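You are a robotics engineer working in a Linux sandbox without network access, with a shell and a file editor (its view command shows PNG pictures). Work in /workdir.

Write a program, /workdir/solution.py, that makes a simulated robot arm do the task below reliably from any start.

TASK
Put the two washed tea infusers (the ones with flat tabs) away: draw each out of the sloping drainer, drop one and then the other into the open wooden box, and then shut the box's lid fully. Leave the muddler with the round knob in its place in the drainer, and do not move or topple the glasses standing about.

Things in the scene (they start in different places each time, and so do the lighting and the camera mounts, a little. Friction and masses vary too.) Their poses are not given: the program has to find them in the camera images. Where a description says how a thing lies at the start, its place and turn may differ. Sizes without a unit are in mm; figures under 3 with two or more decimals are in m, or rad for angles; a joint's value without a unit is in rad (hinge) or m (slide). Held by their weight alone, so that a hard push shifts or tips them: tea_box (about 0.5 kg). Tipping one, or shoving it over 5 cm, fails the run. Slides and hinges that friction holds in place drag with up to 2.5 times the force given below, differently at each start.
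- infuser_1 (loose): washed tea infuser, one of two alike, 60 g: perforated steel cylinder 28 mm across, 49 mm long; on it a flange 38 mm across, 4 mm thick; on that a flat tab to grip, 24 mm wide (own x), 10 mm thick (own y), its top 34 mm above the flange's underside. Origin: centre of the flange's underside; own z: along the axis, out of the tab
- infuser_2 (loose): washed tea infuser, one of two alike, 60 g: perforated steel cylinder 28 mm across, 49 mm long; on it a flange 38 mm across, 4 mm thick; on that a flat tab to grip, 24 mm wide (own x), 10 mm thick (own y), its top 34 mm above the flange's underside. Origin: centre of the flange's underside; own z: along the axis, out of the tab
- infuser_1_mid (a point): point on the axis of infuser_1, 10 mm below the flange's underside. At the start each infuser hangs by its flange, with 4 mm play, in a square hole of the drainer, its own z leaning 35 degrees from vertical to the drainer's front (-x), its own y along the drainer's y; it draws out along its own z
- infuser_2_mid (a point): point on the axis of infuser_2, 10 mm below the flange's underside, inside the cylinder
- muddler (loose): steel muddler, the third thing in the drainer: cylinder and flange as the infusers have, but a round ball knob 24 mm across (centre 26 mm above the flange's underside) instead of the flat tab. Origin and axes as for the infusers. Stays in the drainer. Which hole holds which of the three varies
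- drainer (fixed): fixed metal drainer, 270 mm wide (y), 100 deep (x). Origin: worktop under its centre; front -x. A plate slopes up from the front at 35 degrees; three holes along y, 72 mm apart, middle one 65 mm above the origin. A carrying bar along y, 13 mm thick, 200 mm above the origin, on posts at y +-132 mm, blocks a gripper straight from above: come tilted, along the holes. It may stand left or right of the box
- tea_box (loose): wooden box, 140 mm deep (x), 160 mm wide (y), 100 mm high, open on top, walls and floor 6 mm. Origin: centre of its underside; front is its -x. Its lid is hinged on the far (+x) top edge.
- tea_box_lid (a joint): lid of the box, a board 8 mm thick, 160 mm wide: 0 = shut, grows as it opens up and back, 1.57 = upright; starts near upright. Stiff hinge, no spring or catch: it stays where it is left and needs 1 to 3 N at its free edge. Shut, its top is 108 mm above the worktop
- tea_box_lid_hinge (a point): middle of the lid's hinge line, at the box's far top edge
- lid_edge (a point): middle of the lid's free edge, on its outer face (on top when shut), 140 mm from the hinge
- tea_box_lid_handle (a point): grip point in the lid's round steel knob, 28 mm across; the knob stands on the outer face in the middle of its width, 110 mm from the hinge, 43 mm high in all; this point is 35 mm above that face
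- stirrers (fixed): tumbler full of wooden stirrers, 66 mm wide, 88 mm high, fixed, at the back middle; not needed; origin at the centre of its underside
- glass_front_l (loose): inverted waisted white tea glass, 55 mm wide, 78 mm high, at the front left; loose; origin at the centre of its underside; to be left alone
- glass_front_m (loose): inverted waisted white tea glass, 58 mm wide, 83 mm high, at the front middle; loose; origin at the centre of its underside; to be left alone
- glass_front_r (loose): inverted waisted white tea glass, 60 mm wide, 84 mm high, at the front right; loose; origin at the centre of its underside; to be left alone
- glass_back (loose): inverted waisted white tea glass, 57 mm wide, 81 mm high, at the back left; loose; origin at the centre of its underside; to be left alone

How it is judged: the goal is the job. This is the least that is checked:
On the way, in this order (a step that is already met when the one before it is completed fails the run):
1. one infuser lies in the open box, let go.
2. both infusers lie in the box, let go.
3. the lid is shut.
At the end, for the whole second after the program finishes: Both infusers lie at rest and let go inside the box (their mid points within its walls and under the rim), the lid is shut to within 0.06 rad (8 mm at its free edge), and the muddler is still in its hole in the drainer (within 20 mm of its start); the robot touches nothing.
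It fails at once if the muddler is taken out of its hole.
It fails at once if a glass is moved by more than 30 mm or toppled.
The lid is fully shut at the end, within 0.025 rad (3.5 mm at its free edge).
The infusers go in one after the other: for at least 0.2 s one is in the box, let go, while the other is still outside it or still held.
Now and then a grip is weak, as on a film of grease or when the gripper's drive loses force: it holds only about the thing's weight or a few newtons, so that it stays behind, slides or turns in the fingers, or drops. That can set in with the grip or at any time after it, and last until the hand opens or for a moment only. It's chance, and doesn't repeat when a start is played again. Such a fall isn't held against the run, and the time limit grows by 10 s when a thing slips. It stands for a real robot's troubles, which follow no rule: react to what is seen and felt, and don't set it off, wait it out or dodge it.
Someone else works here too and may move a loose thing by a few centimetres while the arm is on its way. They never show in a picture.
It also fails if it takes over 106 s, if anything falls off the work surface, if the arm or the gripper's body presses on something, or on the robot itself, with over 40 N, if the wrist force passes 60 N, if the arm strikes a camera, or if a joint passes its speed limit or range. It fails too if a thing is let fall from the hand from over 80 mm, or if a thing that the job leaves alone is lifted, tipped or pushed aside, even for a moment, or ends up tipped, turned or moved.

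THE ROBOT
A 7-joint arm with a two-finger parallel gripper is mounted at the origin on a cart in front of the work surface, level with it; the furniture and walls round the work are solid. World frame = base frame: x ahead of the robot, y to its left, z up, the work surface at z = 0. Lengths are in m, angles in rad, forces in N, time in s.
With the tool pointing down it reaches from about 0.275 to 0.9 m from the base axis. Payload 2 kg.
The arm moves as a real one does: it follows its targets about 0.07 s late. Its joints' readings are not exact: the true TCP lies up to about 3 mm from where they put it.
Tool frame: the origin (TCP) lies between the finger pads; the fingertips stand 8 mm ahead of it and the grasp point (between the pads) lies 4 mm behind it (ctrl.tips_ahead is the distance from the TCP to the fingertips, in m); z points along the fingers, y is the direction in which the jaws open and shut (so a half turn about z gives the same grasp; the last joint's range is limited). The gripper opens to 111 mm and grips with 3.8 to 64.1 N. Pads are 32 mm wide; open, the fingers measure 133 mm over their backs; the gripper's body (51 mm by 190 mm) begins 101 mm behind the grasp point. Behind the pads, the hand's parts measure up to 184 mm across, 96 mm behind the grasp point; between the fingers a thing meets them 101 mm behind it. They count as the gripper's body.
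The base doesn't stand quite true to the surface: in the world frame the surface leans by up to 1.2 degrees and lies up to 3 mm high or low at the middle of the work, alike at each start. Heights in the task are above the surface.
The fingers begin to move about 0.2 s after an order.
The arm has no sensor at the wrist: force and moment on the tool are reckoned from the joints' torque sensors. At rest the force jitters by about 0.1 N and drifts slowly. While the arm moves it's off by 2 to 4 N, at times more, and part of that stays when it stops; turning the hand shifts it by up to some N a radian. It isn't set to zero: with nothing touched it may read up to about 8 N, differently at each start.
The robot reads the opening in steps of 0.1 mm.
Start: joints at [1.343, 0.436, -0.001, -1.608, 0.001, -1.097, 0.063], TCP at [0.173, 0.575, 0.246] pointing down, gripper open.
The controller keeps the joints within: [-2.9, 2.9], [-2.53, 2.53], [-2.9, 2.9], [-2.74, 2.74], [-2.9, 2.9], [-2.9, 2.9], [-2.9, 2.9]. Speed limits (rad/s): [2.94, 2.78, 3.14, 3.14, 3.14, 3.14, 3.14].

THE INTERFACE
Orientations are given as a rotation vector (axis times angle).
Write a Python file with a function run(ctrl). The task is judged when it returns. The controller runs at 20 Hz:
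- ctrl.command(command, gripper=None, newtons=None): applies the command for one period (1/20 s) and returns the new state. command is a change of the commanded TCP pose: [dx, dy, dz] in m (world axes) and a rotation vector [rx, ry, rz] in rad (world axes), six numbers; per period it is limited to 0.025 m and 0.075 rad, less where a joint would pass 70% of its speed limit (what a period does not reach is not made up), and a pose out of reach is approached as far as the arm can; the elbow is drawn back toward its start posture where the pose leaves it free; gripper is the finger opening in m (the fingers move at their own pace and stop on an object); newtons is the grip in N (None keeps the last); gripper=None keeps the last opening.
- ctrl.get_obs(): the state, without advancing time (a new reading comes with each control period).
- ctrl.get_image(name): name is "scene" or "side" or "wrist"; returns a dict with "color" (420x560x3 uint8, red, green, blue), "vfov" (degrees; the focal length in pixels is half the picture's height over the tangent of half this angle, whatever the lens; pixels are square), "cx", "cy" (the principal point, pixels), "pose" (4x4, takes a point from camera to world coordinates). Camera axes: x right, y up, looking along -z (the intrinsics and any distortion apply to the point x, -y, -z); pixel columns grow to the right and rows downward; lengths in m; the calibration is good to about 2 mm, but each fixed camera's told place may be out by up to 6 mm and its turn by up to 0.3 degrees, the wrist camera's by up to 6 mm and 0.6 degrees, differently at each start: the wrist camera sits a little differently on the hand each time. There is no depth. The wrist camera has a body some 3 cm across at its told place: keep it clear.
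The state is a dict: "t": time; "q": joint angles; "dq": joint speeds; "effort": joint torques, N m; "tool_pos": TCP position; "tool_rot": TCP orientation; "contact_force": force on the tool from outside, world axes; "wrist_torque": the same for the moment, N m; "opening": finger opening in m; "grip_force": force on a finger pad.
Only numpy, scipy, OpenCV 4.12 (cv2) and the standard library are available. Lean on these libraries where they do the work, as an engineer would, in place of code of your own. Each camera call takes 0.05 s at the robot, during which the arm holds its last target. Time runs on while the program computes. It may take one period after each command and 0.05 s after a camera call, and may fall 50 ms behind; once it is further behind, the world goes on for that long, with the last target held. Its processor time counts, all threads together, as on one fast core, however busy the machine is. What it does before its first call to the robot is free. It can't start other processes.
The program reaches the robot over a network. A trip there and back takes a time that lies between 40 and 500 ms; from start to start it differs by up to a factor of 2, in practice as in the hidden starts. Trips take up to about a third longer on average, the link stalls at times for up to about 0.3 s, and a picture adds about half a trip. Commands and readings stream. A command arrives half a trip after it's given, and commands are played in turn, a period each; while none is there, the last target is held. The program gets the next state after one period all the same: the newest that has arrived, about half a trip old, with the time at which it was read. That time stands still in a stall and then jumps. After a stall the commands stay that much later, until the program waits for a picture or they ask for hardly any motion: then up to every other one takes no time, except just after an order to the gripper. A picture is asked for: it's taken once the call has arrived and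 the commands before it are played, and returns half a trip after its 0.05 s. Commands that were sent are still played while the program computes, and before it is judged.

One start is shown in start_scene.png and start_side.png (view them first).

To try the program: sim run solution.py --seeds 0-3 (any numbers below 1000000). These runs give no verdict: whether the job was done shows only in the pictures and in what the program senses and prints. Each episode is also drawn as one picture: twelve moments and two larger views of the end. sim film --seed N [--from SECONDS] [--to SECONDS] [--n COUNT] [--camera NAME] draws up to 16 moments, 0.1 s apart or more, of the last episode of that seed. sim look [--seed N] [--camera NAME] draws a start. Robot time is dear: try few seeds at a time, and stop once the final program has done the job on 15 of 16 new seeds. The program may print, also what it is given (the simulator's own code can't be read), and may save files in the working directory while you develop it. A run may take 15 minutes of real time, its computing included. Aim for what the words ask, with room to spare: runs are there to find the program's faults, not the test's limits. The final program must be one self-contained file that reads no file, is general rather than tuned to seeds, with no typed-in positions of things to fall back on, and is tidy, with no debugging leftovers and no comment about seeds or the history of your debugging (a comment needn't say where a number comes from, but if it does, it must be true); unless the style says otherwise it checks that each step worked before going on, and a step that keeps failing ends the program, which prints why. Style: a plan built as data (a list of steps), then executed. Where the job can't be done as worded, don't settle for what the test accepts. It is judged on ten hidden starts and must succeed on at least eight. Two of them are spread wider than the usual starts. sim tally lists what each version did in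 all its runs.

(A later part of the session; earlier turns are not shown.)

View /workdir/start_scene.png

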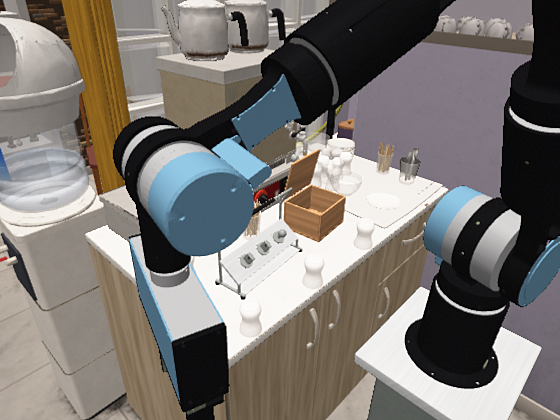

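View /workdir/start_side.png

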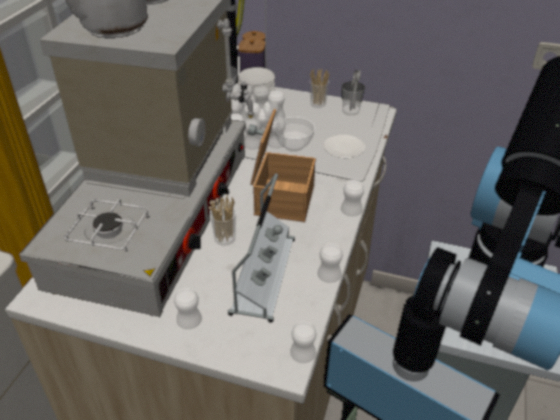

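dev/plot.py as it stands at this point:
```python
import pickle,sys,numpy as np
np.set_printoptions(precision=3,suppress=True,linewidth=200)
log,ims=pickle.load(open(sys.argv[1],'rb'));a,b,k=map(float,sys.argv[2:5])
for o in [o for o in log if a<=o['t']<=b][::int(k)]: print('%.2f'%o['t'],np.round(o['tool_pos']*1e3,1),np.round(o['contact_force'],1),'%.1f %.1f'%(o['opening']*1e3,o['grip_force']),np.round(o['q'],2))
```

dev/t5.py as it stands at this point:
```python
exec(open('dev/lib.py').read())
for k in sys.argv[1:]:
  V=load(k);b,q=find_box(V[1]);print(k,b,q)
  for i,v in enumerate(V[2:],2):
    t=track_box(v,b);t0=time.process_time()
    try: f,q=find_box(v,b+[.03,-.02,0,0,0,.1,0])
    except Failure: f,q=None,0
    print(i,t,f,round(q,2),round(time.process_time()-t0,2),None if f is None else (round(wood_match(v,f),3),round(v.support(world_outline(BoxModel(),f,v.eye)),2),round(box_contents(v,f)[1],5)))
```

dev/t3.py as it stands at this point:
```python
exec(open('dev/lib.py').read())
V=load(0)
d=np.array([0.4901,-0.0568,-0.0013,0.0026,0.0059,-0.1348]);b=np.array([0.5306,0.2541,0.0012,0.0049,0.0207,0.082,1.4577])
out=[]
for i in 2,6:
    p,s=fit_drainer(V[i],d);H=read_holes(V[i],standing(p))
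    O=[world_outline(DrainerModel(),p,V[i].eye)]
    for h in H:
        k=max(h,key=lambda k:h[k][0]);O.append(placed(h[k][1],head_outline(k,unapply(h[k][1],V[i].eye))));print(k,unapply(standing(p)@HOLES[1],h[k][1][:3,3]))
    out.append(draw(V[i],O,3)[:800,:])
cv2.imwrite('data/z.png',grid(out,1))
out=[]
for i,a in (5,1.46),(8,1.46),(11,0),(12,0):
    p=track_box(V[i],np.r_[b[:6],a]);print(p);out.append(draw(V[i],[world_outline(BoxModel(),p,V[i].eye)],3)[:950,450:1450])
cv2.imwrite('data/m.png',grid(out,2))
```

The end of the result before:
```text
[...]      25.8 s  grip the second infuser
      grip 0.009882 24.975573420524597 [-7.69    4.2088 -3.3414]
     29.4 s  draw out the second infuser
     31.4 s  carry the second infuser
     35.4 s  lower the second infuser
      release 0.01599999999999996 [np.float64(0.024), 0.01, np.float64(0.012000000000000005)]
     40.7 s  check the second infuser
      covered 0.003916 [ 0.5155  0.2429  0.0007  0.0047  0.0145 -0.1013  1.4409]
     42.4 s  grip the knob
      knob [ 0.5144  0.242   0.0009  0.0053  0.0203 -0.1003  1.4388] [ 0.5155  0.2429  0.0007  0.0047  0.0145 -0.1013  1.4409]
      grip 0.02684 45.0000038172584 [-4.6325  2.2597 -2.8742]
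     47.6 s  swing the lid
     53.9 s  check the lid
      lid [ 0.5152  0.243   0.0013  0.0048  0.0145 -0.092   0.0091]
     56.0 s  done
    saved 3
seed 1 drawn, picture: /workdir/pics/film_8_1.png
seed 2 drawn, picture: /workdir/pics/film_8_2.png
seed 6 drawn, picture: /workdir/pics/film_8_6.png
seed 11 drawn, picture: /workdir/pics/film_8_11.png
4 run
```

```bash
cd /workdir; python3 dev/plot.py data/r4.pkl 54.8 61.5 3; echo; python3 dev/plot.py data/r4.pkl 67.5 70 3; echo;  python3 dev/plot.py data/r1.pkl 47 52.5 3;echo;  python3 dev/plot.py data/r4.pkl 37 43.5 5; sim film --seed 2 --from 55 --to 62 --camera side --n 12
```

```text
54.84 [569.9 246.7 208.8] [-2.6 -2.6 -4.2] 69.7 0.0 [ 0.62  0.45 -0.12 -1.74 -0.08 -0.81  0.69]
55.00 [569.9 246.7 209.1] [-2.5 -2.6 -4.3] 33.9 0.0 [ 0.62  0.45 -0.12 -1.74 -0.08 -0.81  0.69]
55.14 [569.9 246.6 209.1] [-2.7 -2.9 -4.3] 26.8 45.0 [ 0.62  0.45 -0.12 -1.74 -0.08 -0.81  0.69]
55.30 [569.9 246.6 209.1] [-2.7 -2.7 -4.6] 26.8 45.0 [ 0.62  0.45 -0.12 -1.74 -0.08 -0.81  0.69]
55.44 [569.9 246.6 209.1] [-2.5 -2.8 -4.7] 26.8 45.0 [ 0.62  0.45 -0.12 -1.74 -0.08 -0.81  0.69]
55.60 [569.9 246.5 209.1] [-3.1 -2.3 -3.4] 26.8 45.0 [ 0.61  0.45 -0.12 -1.74 -0.08 -0.81  0.69]
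55.73 [569.8 246.3 209.1] [-0.4 -2.7 -4.9] 26.8 45.0 [ 0.63  0.44 -0.12 -1.75 -0.09 -0.79  0.71]
55.86 [565.4 245.8 209.9] [ 0.2 -2.8 -3. ] 26.8 45.0 [ 0.67  0.43 -0.15 -1.79 -0.12 -0.74  0.75]
56.05 [554.7 248.3 212.2] [-2.3 -2.9 -5.2] 26.8 45.0 [ 0.75  0.41 -0.21 -1.86 -0.19 -0.65  0.83]
56.20 [553.5 250.  212.5] [-1.5 -1.2 -5.6] 26.8 45.0 [ 0.79  0.4  -0.23 -1.88 -0.22 -0.62  0.88]
56.34 [547.9 248.  213.4] [-0.8 -1.6 -5.5] 26.8 45.0 [ 0.87  0.4  -0.3  -1.93 -0.28 -0.55  0.96]
56.48 [540.7 249.8 215.4] [-1.9 -1.5 -6.6] 26.8 45.0 [ 0.97  0.4  -0.38 -1.98 -0.35 -0.48  1.06]
56.65 [533.2 251.  216.3] [-0.7 -1.5 -5.1] 26.8 45.0 [ 1.1   0.42 -0.5  -2.03 -0.44 -0.39  1.19]
56.79 [526.8 252.1 216.2] [-1.4 -2.8 -5.1] 26.8 45.0 [ 1.23  0.47 -0.62 -2.07 -0.49 -0.32  1.29]
56.94 [520.3 253.3 216.3] [ 1.2 -4.  -4.5] 27.4 9.8 [ 1.37  0.54 -0.76 -2.11 -0.52 -0.23  1.38]
57.10 [513.8 255.1 215.9] [ 0.2 -4.2  5.9] 27.4 10.0 [ 1.5   0.64 -0.89 -2.14 -0.5  -0.13  1.44]
57.23 [508.4 255.9 215.2] [-1.1 -3.5 13.6] 27.4 10.0 [ 1.58  0.73 -0.98 -2.17 -0.45 -0.05  1.46]
57.40 [500.4 257.  210.8] [-2.4 -4.2 13.1] 27.4 10.0 [ 1.61  0.75 -0.99 -2.18 -0.41 -0.05  1.43]
57.55 [494.  257.7 209.9] [ 0.  -0.8  0. ] 27.4 10.0 [ 1.61  0.72 -0.97 -2.18 -0.38 -0.07  1.41]
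57.70 [488.4 258.5 208.4] [-2.2 -1.2  7.2] 27.4 10.0 [ 1.62  0.71 -0.96 -2.18 -0.36 -0.09  1.39]
57.79 [484.9 259.  207.2] [-3.3 -1.2 11.4] 27.4 10.0 [ 1.62  0.7  -0.96 -2.18 -0.34 -0.1   1.37]
58.00 [476.2 260.1 203.1] [-7.5 -2.2 13.7] 27.4 10.0 [ 1.62  0.69 -0.95 -2.18 -0.32 -0.12  1.35]
58.15 [470.1 260.9 199.3] [-7.7 -0.9 13.3] 27.4 10.0 [ 1.63  0.68 -0.94 -2.19 -0.3  -0.13  1.33]
58.30 [464.2 261.7 195. ] [-8.7 -1.8 12.5] 27.4 10.0 [ 1.63  0.67 -0.92 -2.19 -0.28 -0.14  1.32]
58.45 [458.2 262.5 190.3] [-8.4 -2.  11.7] 27.4 10.0 [ 1.63  0.67 -0.91 -2.19 -0.26 -0.14  1.31]
58.59 [452.7 263.4 185.4] [-6.8 -1.   7.7] 27.4 10.0 [ 1.62  0.66 -0.9  -2.19 -0.25 -0.15  1.3 ]
58.74 [447.7 264.  180.2] [-6.6 -1.3  5.2] 27.4 10.0 [ 1.62  0.66 -0.89 -2.2  -0.24 -0.16  1.29]
58.88 [443.2 264.5 175.1] [-6.3 -0.6  3.8] 27.4 10.0 [ 1.61  0.65 -0.87 -2.2  -0.22 -0.16  1.28]
59.05 [438.3 265.  168.8] [-5.1 -1.2  2.3] 27.4 10.0 [ 1.6   0.65 -0.85 -2.2  -0.21 -0.16  1.26]
59.20 [434.3 265.4 162.9] [-5.5 -0.1  1.2] 27.4 10.0 [ 1.59  0.65 -0.84 -2.21 -0.2  -0.16  1.25]
59.33 [431.  265.7 157.4] [-5.5 -0.7  2.1] 27.4 10.0 [ 1.58  0.64 -0.82 -2.21 -0.19 -0.16  1.25]
59.49 [427.4 266.  150.8] [-4.9 -1.1  0.6] 27.4 10.0 [ 1.57  0.64 -0.8  -2.21 -0.18 -0.16  1.24]
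59.64 [424.8 266.  145.2] [-4.2 -1.   0.3] 27.4 10.0 [ 1.55  0.64 -0.79 -2.21 -0.17 -0.16  1.22]
59.80 [423.9 265.7 143.2] [-1.5 -0.  -0.7] 27.4 10.0 [ 1.55  0.64 -0.78 -2.21 -0.16 -0.16  1.22]
59.95 [423.5 265.5 142.8] [-0.8 -0.1 -1.2] 27.4 10.0 [ 1.55  0.64 -0.78 -2.21 -0.15 -0.16  1.21]
60.09 [423.2 265.2 141.3] [-4.9 -0.1  0.3] 27.4 10.0 [ 1.55  0.64 -0.78 -2.21 -0.14 -0.16  1.2 ]
60.25 [422.9 264.5 137.6] [-5.4 -1.  -0.1] 27.4 10.0 [ 1.55  0.65 -0.78 -2.22 -0.13 -0.15  1.2 ]
60.39 [422.9 264.2 135.5] [-5.7 -1.3 -0.2] 27.4 10.0 [ 1.55  0.66 -0.78 -2.22 -0.13 -0.15  1.19]
60.53 [422.7 264.2 135.2] [-1.9 -1.9 -1.7] 27.4 10.0 [ 1.54  0.66 -0.78 -2.22 -0.12 -0.15  1.19]
60.69 [422.7 264.3 135.2] [-3.  -2.4 -3.9] 27.4 10.0 [ 1.54  0.66 -0.78 -2.22 -0.11 -0.15  1.18]
60.84 [422.8 264.3 135.2] [-3.3 -2.4 -4.2] 28.5 0.0 [ 1.55  0.66 -0.78 -2.21 -0.11 -0.15  1.17]
61.00 [423.1 264.4 135.5] [-3.5 -2.4 -4.3] 63.3 0.0 [ 1.55  0.66 -0.78 -2.21 -0.1  -0.15  1.17]
61.12 [423.1 264.6 135.6] [-3.6 -2.8 -4.5] 69.5 0.0 [ 1.55  0.66 -0.78 -2.21 -0.1  -0.15  1.16]
61.29 [423.1 264.8 135.7] [-3.4 -2.8 -4.4] 70.0 0.0 [ 1.55  0.66 -0.78 -2.21 -0.09 -0.15  1.16]
61.44 [423.  264.6 135.8] [-3.2 -2.8 -4.4] 70.0 0.0 [ 1.55  0.66 -0.78 -2.21 -0.09 -0.15  1.15]

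67.55 [421.8 264.6 148.2] [-5.3 -1.6 -2.1] 26.8 45.0 [ 1.46  0.55 -0.69 -2.21 -0.29 -0.23  1.28]
67.71 [421.8 264.6 148.2] [-5.3 -1.8 -2.4] 26.8 45.0 [ 1.46  0.55 -0.69 -2.21 -0.28 -0.23  1.27]
67.86 [421.9 264.6 148.2] [-5.2 -1.7 -2.4] 26.8 45.0 [ 1.46  0.55 -0.7  -2.21 -0.28 -0.23  1.27]
68.00 [421.9 264.6 148.2] [-5.1 -1.5 -2.1] 27.4 10.0 [ 1.47  0.55 -0.7  -2.21 -0.27 -0.23  1.26]
68.16 [421.6 264.8 147.3] [-4.6 -3.1 -1.4] 27.4 10.0 [ 1.47  0.56 -0.7  -2.21 -0.26 -0.23  1.26]
68.28 [420.8 265.  145. ] [-4.2 -3.  -1.5] 27.4 10.0 [ 1.47  0.56 -0.7  -2.21 -0.25 -0.22  1.25]
68.45 [420.6 265.1 144.2] [-6.4 -2.1  8.5] 27.4 10.0 [ 1.47  0.57 -0.7  -2.21 -0.24 -0.22  1.25]
68.60 [420.7 265.1 144. ] [-8.5 -2.7 13.2] 27.4 10.0 [ 1.47  0.57 -0.71 -2.21 -0.24 -0.22  1.24]
68.75 [420.9 265.1 142.3] [-6.9 -5.3 14.1] 27.4 10.0 [ 1.47  0.57 -0.71 -2.21 -0.23 -0.21  1.23]
68.89 [421.1 265.1 139.5] [-7.  -4.9 13.9] 27.4 10.0 [ 1.47  0.58 -0.71 -2.21 -0.22 -0.2   1.23]
69.06 [421.1 265.1 137.9] [-5.7 -5.  14.7] 27.4 10.0 [ 1.47  0.59 -0.71 -2.21 -0.21 -0.2   1.22]
69.20 [421.1 265.1 137.8] [-6.3 -3.6 13.6] 27.4 10.0 [ 1.47  0.59 -0.71 -2.21 -0.21 -0.2   1.21]
69.35 [421.1 265.1 137.8] [-6.8 -3.7 13.3] 27.4 10.0 [ 1.47  0.59 -0.71 -2.21 -0.2  -0.2   1.21]
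69.50 [420.8 265.1 137.4] [-1.9 -2.1 -4.1] 35.5 0.0 [ 1.47  0.59 -0.71 -2.21 -0.19 -0.2   1.2 ]
69.64 [420.1 265.  136.6] [-2.5 -2.3 -4.6] 66.1 0.0 [ 1.47  0.59 -0.71 -2.21 -0.19 -0.2   1.2 ]
69.79 [419.7 264.8 136.4] [-2.6 -2.5 -4.5] 69.8 0.0 [ 1.48  0.59 -0.71 -2.21 -0.18 -0.2   1.19]
69.96 [419.9 264.8 136.8] [-2.7 -2.3 -4.7] 70.0 0.0 [ 1.48  0.59 -0.71 -2.21 -0.17 -0.2   1.19]

47.02 [619.  248.9 213.6] [ 1.5 -0.8  0.4] 26.8 45.0 [ 0.63  0.47 -0.16 -1.73 -0.13 -0.68  0.63]
47.16 [619.  249.  213.6] [ 1.5 -0.9  0.2] 26.8 45.0 [ 0.63  0.47 -0.16 -1.73 -0.13 -0.68  0.63]
47.32 [619.  248.9 213.6] [ 0.9 -1.5  3.3] 26.8 45.0 [ 0.63  0.47 -0.16 -1.74 -0.13 -0.67  0.64]
47.47 [617.2 248.4 213.8] [3.7 0.6 3.4] 26.8 45.0 [ 0.66  0.46 -0.18 -1.77 -0.15 -0.62  0.67]
47.62 [609.9 248.7 214.7] [ 3.7 -1.1  4.5] 26.8 45.0 [ 0.73  0.45 -0.24 -1.83 -0.2  -0.54  0.73]
47.76 [602.4 249.5 215.3] [ 3.5 -0.7  2.4] 26.8 45.0 [ 0.82  0.45 -0.31 -1.88 -0.25 -0.45  0.81]
47.92 [594.8 250.1 216.1] [ 3.5 -1.4  3.3] 26.8 45.0 [ 0.93  0.46 -0.42 -1.94 -0.31 -0.36  0.9 ]
47.93 [594.  250.1 216.1] [ 3.4 -1.5  3.2] 26.8 45.0 [ 0.94  0.47 -0.43 -1.94 -0.31 -0.35  0.91]
48.22 [584.3 252.1 214.2] [-1.3 -4.6 17.2] 26.8 45.0 [ 1.11  0.52 -0.6  -2.   -0.35 -0.23  1.  ]
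48.33 [584.8 252.2 214.9] [2.2 1.3 1.3] 27.4 10.0 [ 1.13  0.53 -0.62 -2.01 -0.35 -0.2   1.02]
48.51 [577.  249.4 214.5] [2.2 1.  3.7] 27.4 10.0 [ 1.27  0.61 -0.77 -2.06 -0.32 -0.08  1.07]
48.67 [568.  251.  209.8] [-2.1 -6.4 24. ] 27.4 10.0 [ 1.33  0.66 -0.83 -2.08 -0.28 -0.05  1.07]
48.82 [562.3 252.1 208.9] [ 3.  -0.8  5.1] 27.4 10.0 [ 1.33  0.64 -0.81 -2.08 -0.26 -0.06  1.05]
48.94 [557.5 252.2 207.5] [3.2 0.6 6.5] 27.4 10.0 [ 1.33  0.63 -0.81 -2.08 -0.24 -0.06  1.03]
49.12 [550.4 252.5 204.9] [ 0.4  0.5 12.8] 27.4 10.0 [ 1.34  0.63 -0.81 -2.09 -0.22 -0.08  1.01]
49.26 [544.4 252.8 202.2] [-1.4 -0.2 15.5] 27.4 10.0 [ 1.35  0.62 -0.8  -2.09 -0.21 -0.08  1.  ]
49.42 [537.9 253.1 198.6] [-4.5 -0.1 17.7] 27.4 10.0 [ 1.35  0.62 -0.8  -2.1  -0.19 -0.09  0.99]
49.56 [532.2 253.3 194.6] [-4.2 -0.3 16.9] 27.4 10.0 [ 1.35  0.61 -0.79 -2.11 -0.18 -0.1   0.98]
49.68 [527.2 253.5 190.7] [-3.9 -0.  15.4] 27.4 10.0 [ 1.35  0.61 -0.79 -2.11 -0.16 -0.1   0.97]
49.87 [520.3 253.8 184.6] [-3.9  1.2 12.4] 27.4 10.0 [ 1.35  0.61 -0.78 -2.12 -0.15 -0.1   0.96]
50.01 [514.7 253.9 179.4] [-4.  -0.1 11.5] 27.4 10.0 [ 1.35  0.61 -0.77 -2.12 -0.13 -0.11  0.95]
50.16 [509.8 254.1 174.1] [-2.5  0.5  9.7] 27.4 10.0 [ 1.35  0.61 -0.76 -2.13 -0.12 -0.11  0.94]
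50.31 [505.3 254.4 168.5] [-1.8  0.5  8.7] 27.4 10.0 [ 1.35  0.61 -0.75 -2.13 -0.11 -0.11  0.93]
50.47 [500.9 254.6 162.7] [-1.3  0.8  8.3] 27.4 10.0 [ 1.34  0.61 -0.73 -2.14 -0.1  -0.11  0.93]
50.62 [497.1 254.7 156.8] [-0.9  0.3  7.6] 27.4 10.0 [ 1.33  0.61 -0.72 -2.14 -0.09 -0.11  0.92]
50.77 [494.1 254.7 150.3] [-0.7  0.9  7.5] 27.4 10.0 [ 1.32  0.61 -0.71 -2.15 -0.08 -0.11  0.91]
50.92 [491.6 254.5 144.1] [-0.5  1.   6.3] 27.4 10.0 [ 1.31  0.62 -0.69 -2.15 -0.07 -0.1   0.9 ]
51.07 [490.8 254.3 141.6] [-0.3  1.7  5.5] 27.4 10.0 [ 1.31  0.62 -0.69 -2.15 -0.06 -0.1   0.89]
51.22 [490.7 254.3 141.3] [2.2 1.8 4.4] 27.4 10.0 [ 1.31  0.62 -0.69 -2.15 -0.06 -0.1   0.89]
51.37 [490.5 254.2 140.2] [-1.   1.1  5.9] 27.4 10.0 [ 1.31  0.62 -0.69 -2.15 -0.05 -0.1   0.88]
51.52 [490.6 254.2 137.2] [-1.5  0.4  6.3] 27.4 10.0 [ 1.3   0.63 -0.68 -2.15 -0.04 -0.09  0.88]
51.64 [491.6 254.4 135.9] [-6.6 -0.4 23.1] 27.4 10.0 [ 1.3   0.63 -0.68 -2.15 -0.03 -0.09  0.87]
51.82 [491.7 254.4 135.7] [-4.9 -1.7 24.1] 27.4 10.0 [ 1.3   0.63 -0.68 -2.15 -0.03 -0.09  0.86]
51.94 [491.7 254.4 135.7] [-4.6 -2.3 23.6] 27.4 10.0 [ 1.3   0.63 -0.68 -2.15 -0.02 -0.09  0.86]
52.08 [491.7 254.4 135.6] [-6.1 -1.7 24.9] 27.4 10.0 [ 1.3   0.63 -0.68 -2.15 -0.02 -0.09  0.85]
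52.27 [490.8 253.5 134.4] [2.2 0.2 2.6] 56.6 0.0 [ 1.3   0.64 -0.68 -2.15 -0.01 -0.09  0.85]
52.40 [490.5 253.3 134. ] [ 1.7 -0.1  2.6] 69.2 0.0 [ 1.3   0.64 -0.68 -2.15 -0.01 -0.09  0.84]

37.04 [ 476.9 -200.6  111.9] [-0.6 -2.4 -4.9] 9.9 25.0 [-0.84  0.29  0.5  -2.41  0.34  0.02 -0.67]
37.30 [ 467.3 -199.5  124.7] [-2.2 -1.2 -5.3] 9.9 25.0 [-0.89  0.25  0.55 -2.43  0.33 -0.01 -0.66]
37.55 [ 465.8 -199.9  127.4] [-2.1 -1.3 -5. ] 9.9 25.0 [-0.9   0.24  0.56 -2.43  0.33 -0.01 -0.66]
37.79 [ 461.1 -195.4  145.3] [-2.6 -0.5 -4.5] 9.9 25.0 [-0.94  0.18  0.6  -2.43  0.36 -0.08 -0.67]
38.02 [ 455.9 -195.1  166.2] [-2.7 -1.6 -7.4] 9.9 25.0 [-0.99  0.12  0.63 -2.41  0.41 -0.17 -0.71]
38.29 [ 452.6 -200.2  204.9] [-2.8 -2.7 -5.1] 9.9 25.0 [-0.97  0.03  0.56 -2.37  0.46 -0.28 -0.77]
38.55 [ 450.7 -187.   200.6] [-2.4 -4.  -5.6] 9.9 25.0 [-0.89  0.04  0.5  -2.37  0.43 -0.28 -0.71]
38.78 [ 442.8 -126.3  205.5] [-2.1 -1.6 -5.8] 9.9 25.0 [-0.74 -0.03  0.52 -2.44  0.23 -0.27 -0.35]
39.05 [434.4 -47.4 213.5] [-2.6 -2.6 -6.1] 9.9 25.0 [-0.64 -0.13  0.68 -2.51  0.03 -0.3   0.1 ]
39.30 [425.7  24.2 220.1] [-3.2 -3.4 -6.3] 9.9 25.0 [-0.57 -0.19  0.85 -2.52 -0.05 -0.36  0.43]
39.53 [416.9  91.5 225.5] [-2.3 -2.5 -6.4] 9.9 25.0 [-0.5  -0.21  0.98 -2.5  -0.1  -0.44  0.68]
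39.80 [408.  168.9 233. ] [-3.5 -1.7 -5.3] 9.9 25.0 [-0.41 -0.19  1.12 -2.44 -0.16 -0.55  0.96]
40.02 [400.5 233.6 238.5] [-3.4 -2.6 -5.2] 9.9 25.0 [-0.34 -0.13  1.21 -2.38 -0.25 -0.65  1.19]
40.30 [395.4 269.8 239.3] [-1.8 -3.  -5.1] 9.9 25.0 [-0.23 -0.06  1.19 -2.33 -0.33 -0.71  1.32]
40.55 [395.7 267.7 240.2] [-2.2 -2.7 -5.6] 9.9 25.0 [-0.14 -0.04  1.09 -2.32 -0.36 -0.72  1.34]
40.79 [395.7 267.7 240. ] [-2.2 -2.5 -5.6] 9.9 25.0 [-0.06 -0.02  1.   -2.31 -0.38 -0.72  1.34]
41.03 [395.7 267.7 240. ] [-2.3 -2.6 -5.7] 9.9 25.0 [ 0.02 -0.01  0.91 -2.3  -0.4  -0.73  1.34]
41.29 [395.7 267.7 239.9] [-2.3 -2.6 -5.7] 9.9 25.0 [ 0.1   0.01  0.82 -2.29 -0.41 -0.73  1.34]
41.54 [395.7 267.7 239.8] [-2.2 -2.6 -5.7] 9.9 25.0 [ 0.17  0.02  0.74 -2.28 -0.42 -0.73  1.34]
41.80 [398.  268.  242.4] [-3.  -2.8 -6.2] 9.9 25.0 [ 0.24  0.03  0.67 -2.26 -0.43 -0.73  1.34]
42.02 [399.4 268.  244.2] [-3.5 -2.3 -6.1] 9.9 25.0 [ 0.29  0.03  0.61 -2.25 -0.44 -0.73  1.33]
42.30 [399.5 267.9 244.3] [-3.4 -2.3 -5.8] 9.9 25.0 [ 0.36  0.04  0.54 -2.24 -0.44 -0.74  1.33]
42.53 [399.5 267.8 244.3] [-3.3 -2.3 -5.8] 9.9 25.0 [ 0.41  0.05  0.48 -2.23 -0.44 -0.74  1.32]
42.80 [399.5 267.7 244.3] [-3.4 -2.2 -5.8] 9.9 25.0 [ 0.46  0.06  0.43 -2.22 -0.44 -0.74  1.32]
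picture: /workdir/pics/part_0_2.png
```

```bash
cd /workdir; cat > dev/t6.py <<'E'
exec(open('dev/lib.py').read())
out=[]
for k in range(1,5):
    V=load(k);out+=[draw(V[1],[],1.6)[:460],draw(V[2],[],1.6)[:460]]
cv2.imwrite('data/m.png',grid(out,2))
E
python3 dev/t6.py
```

View /workdir/data/m.png

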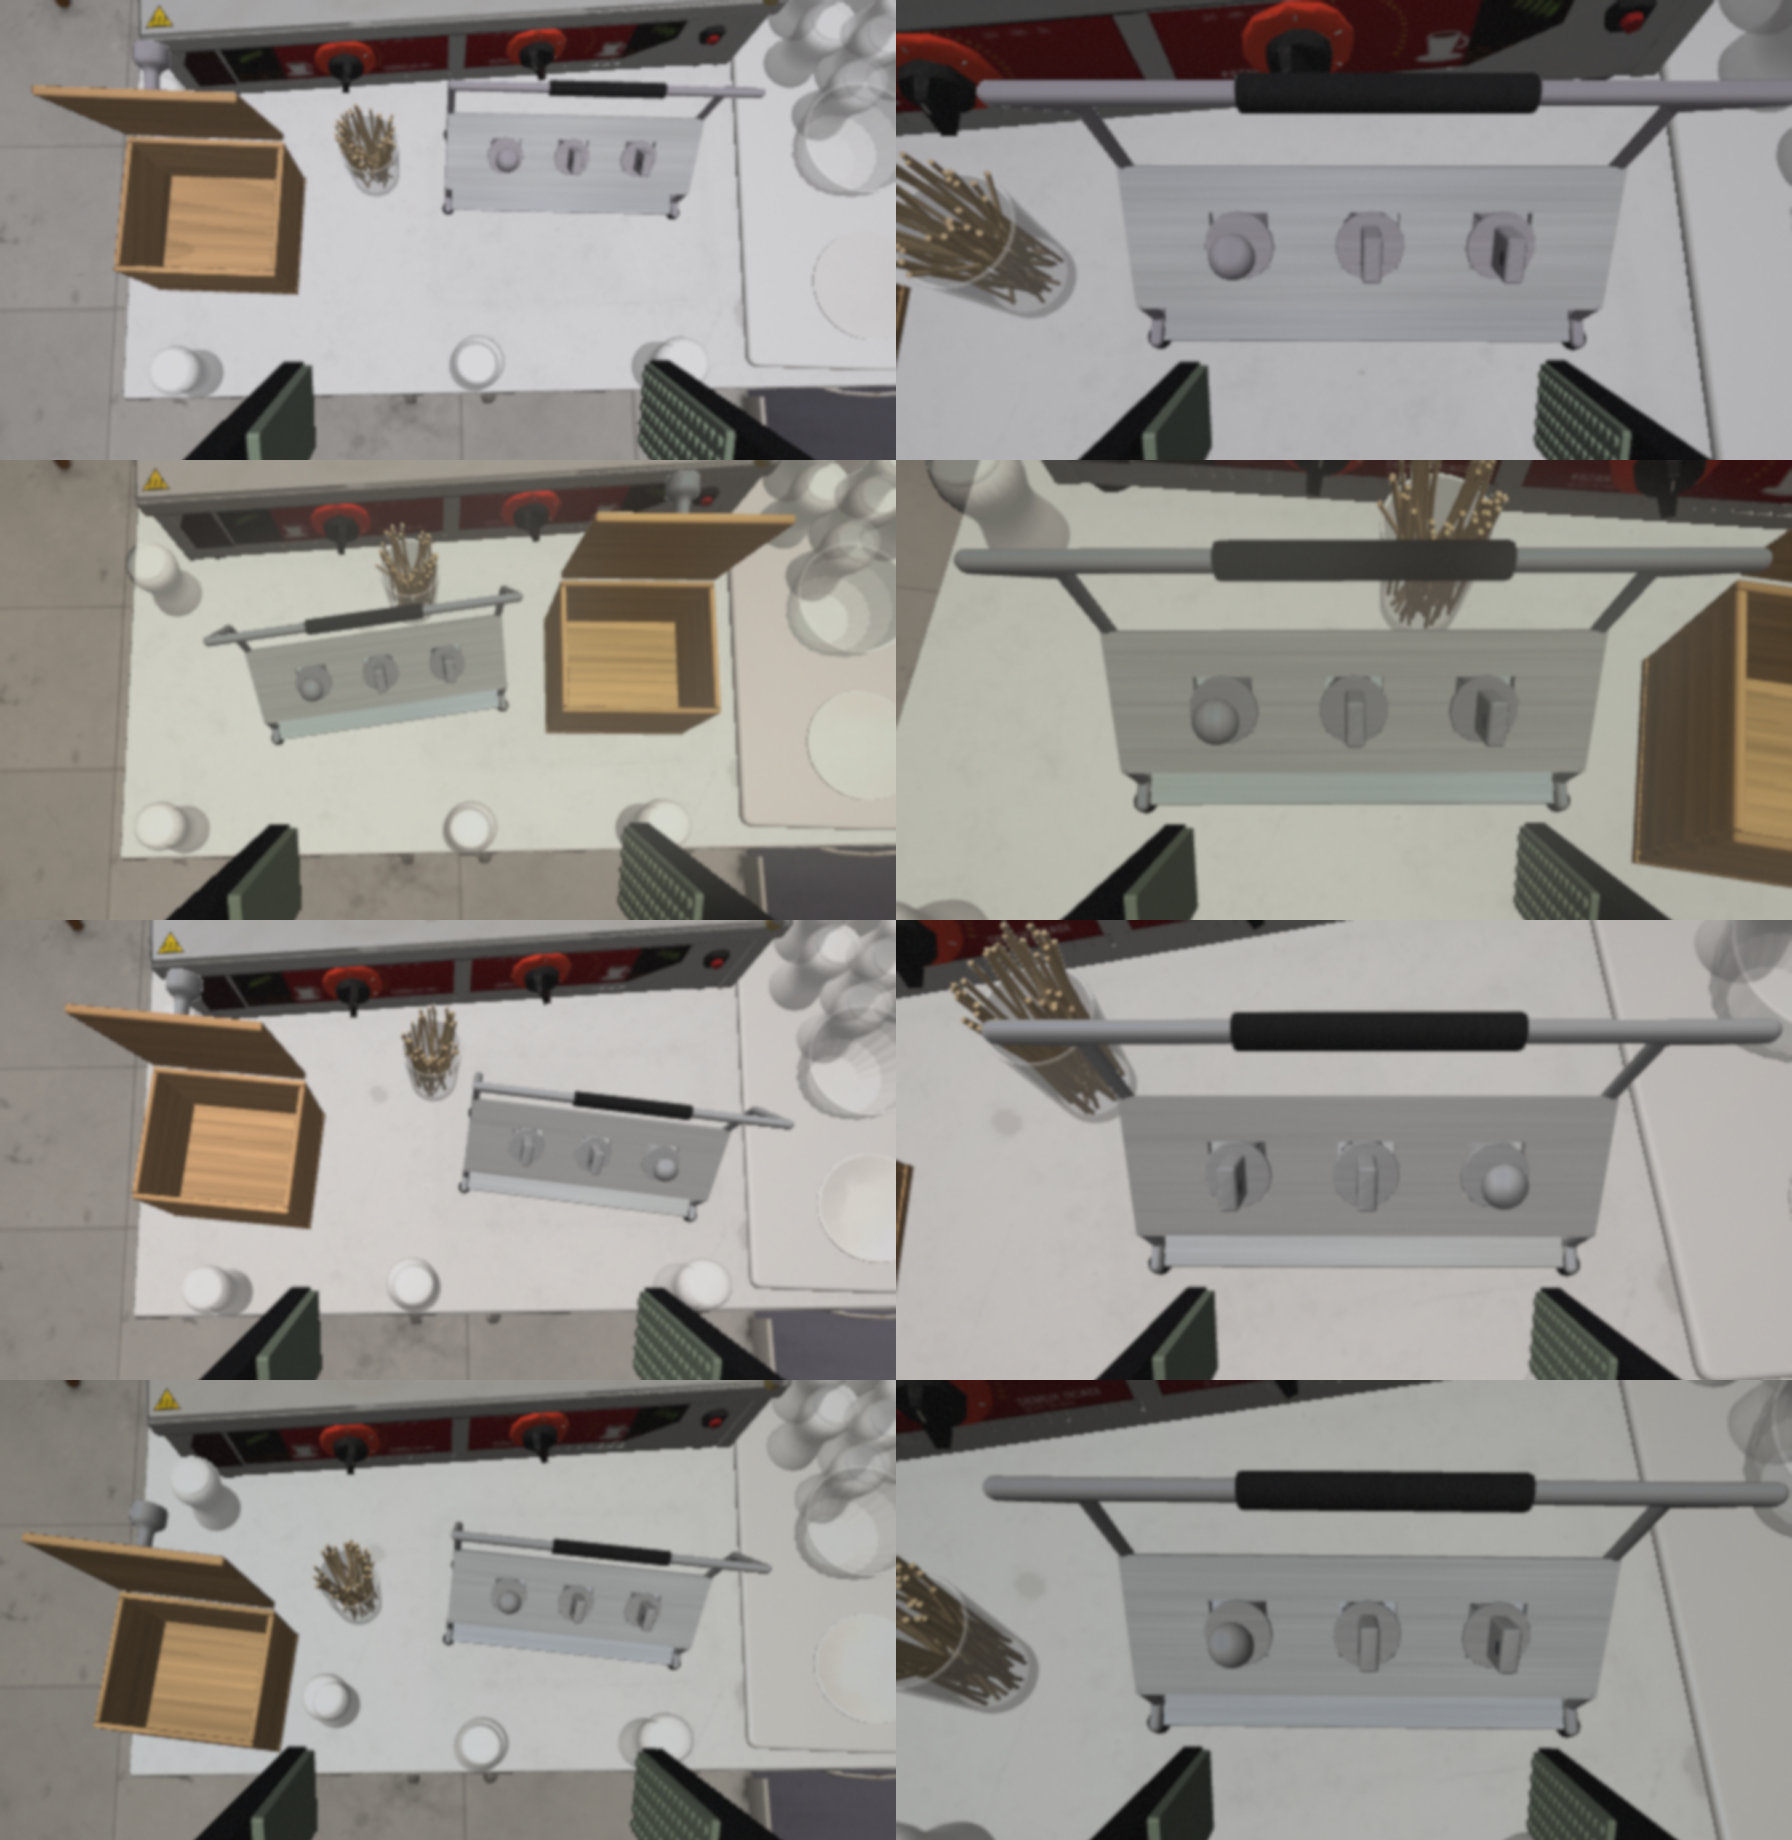

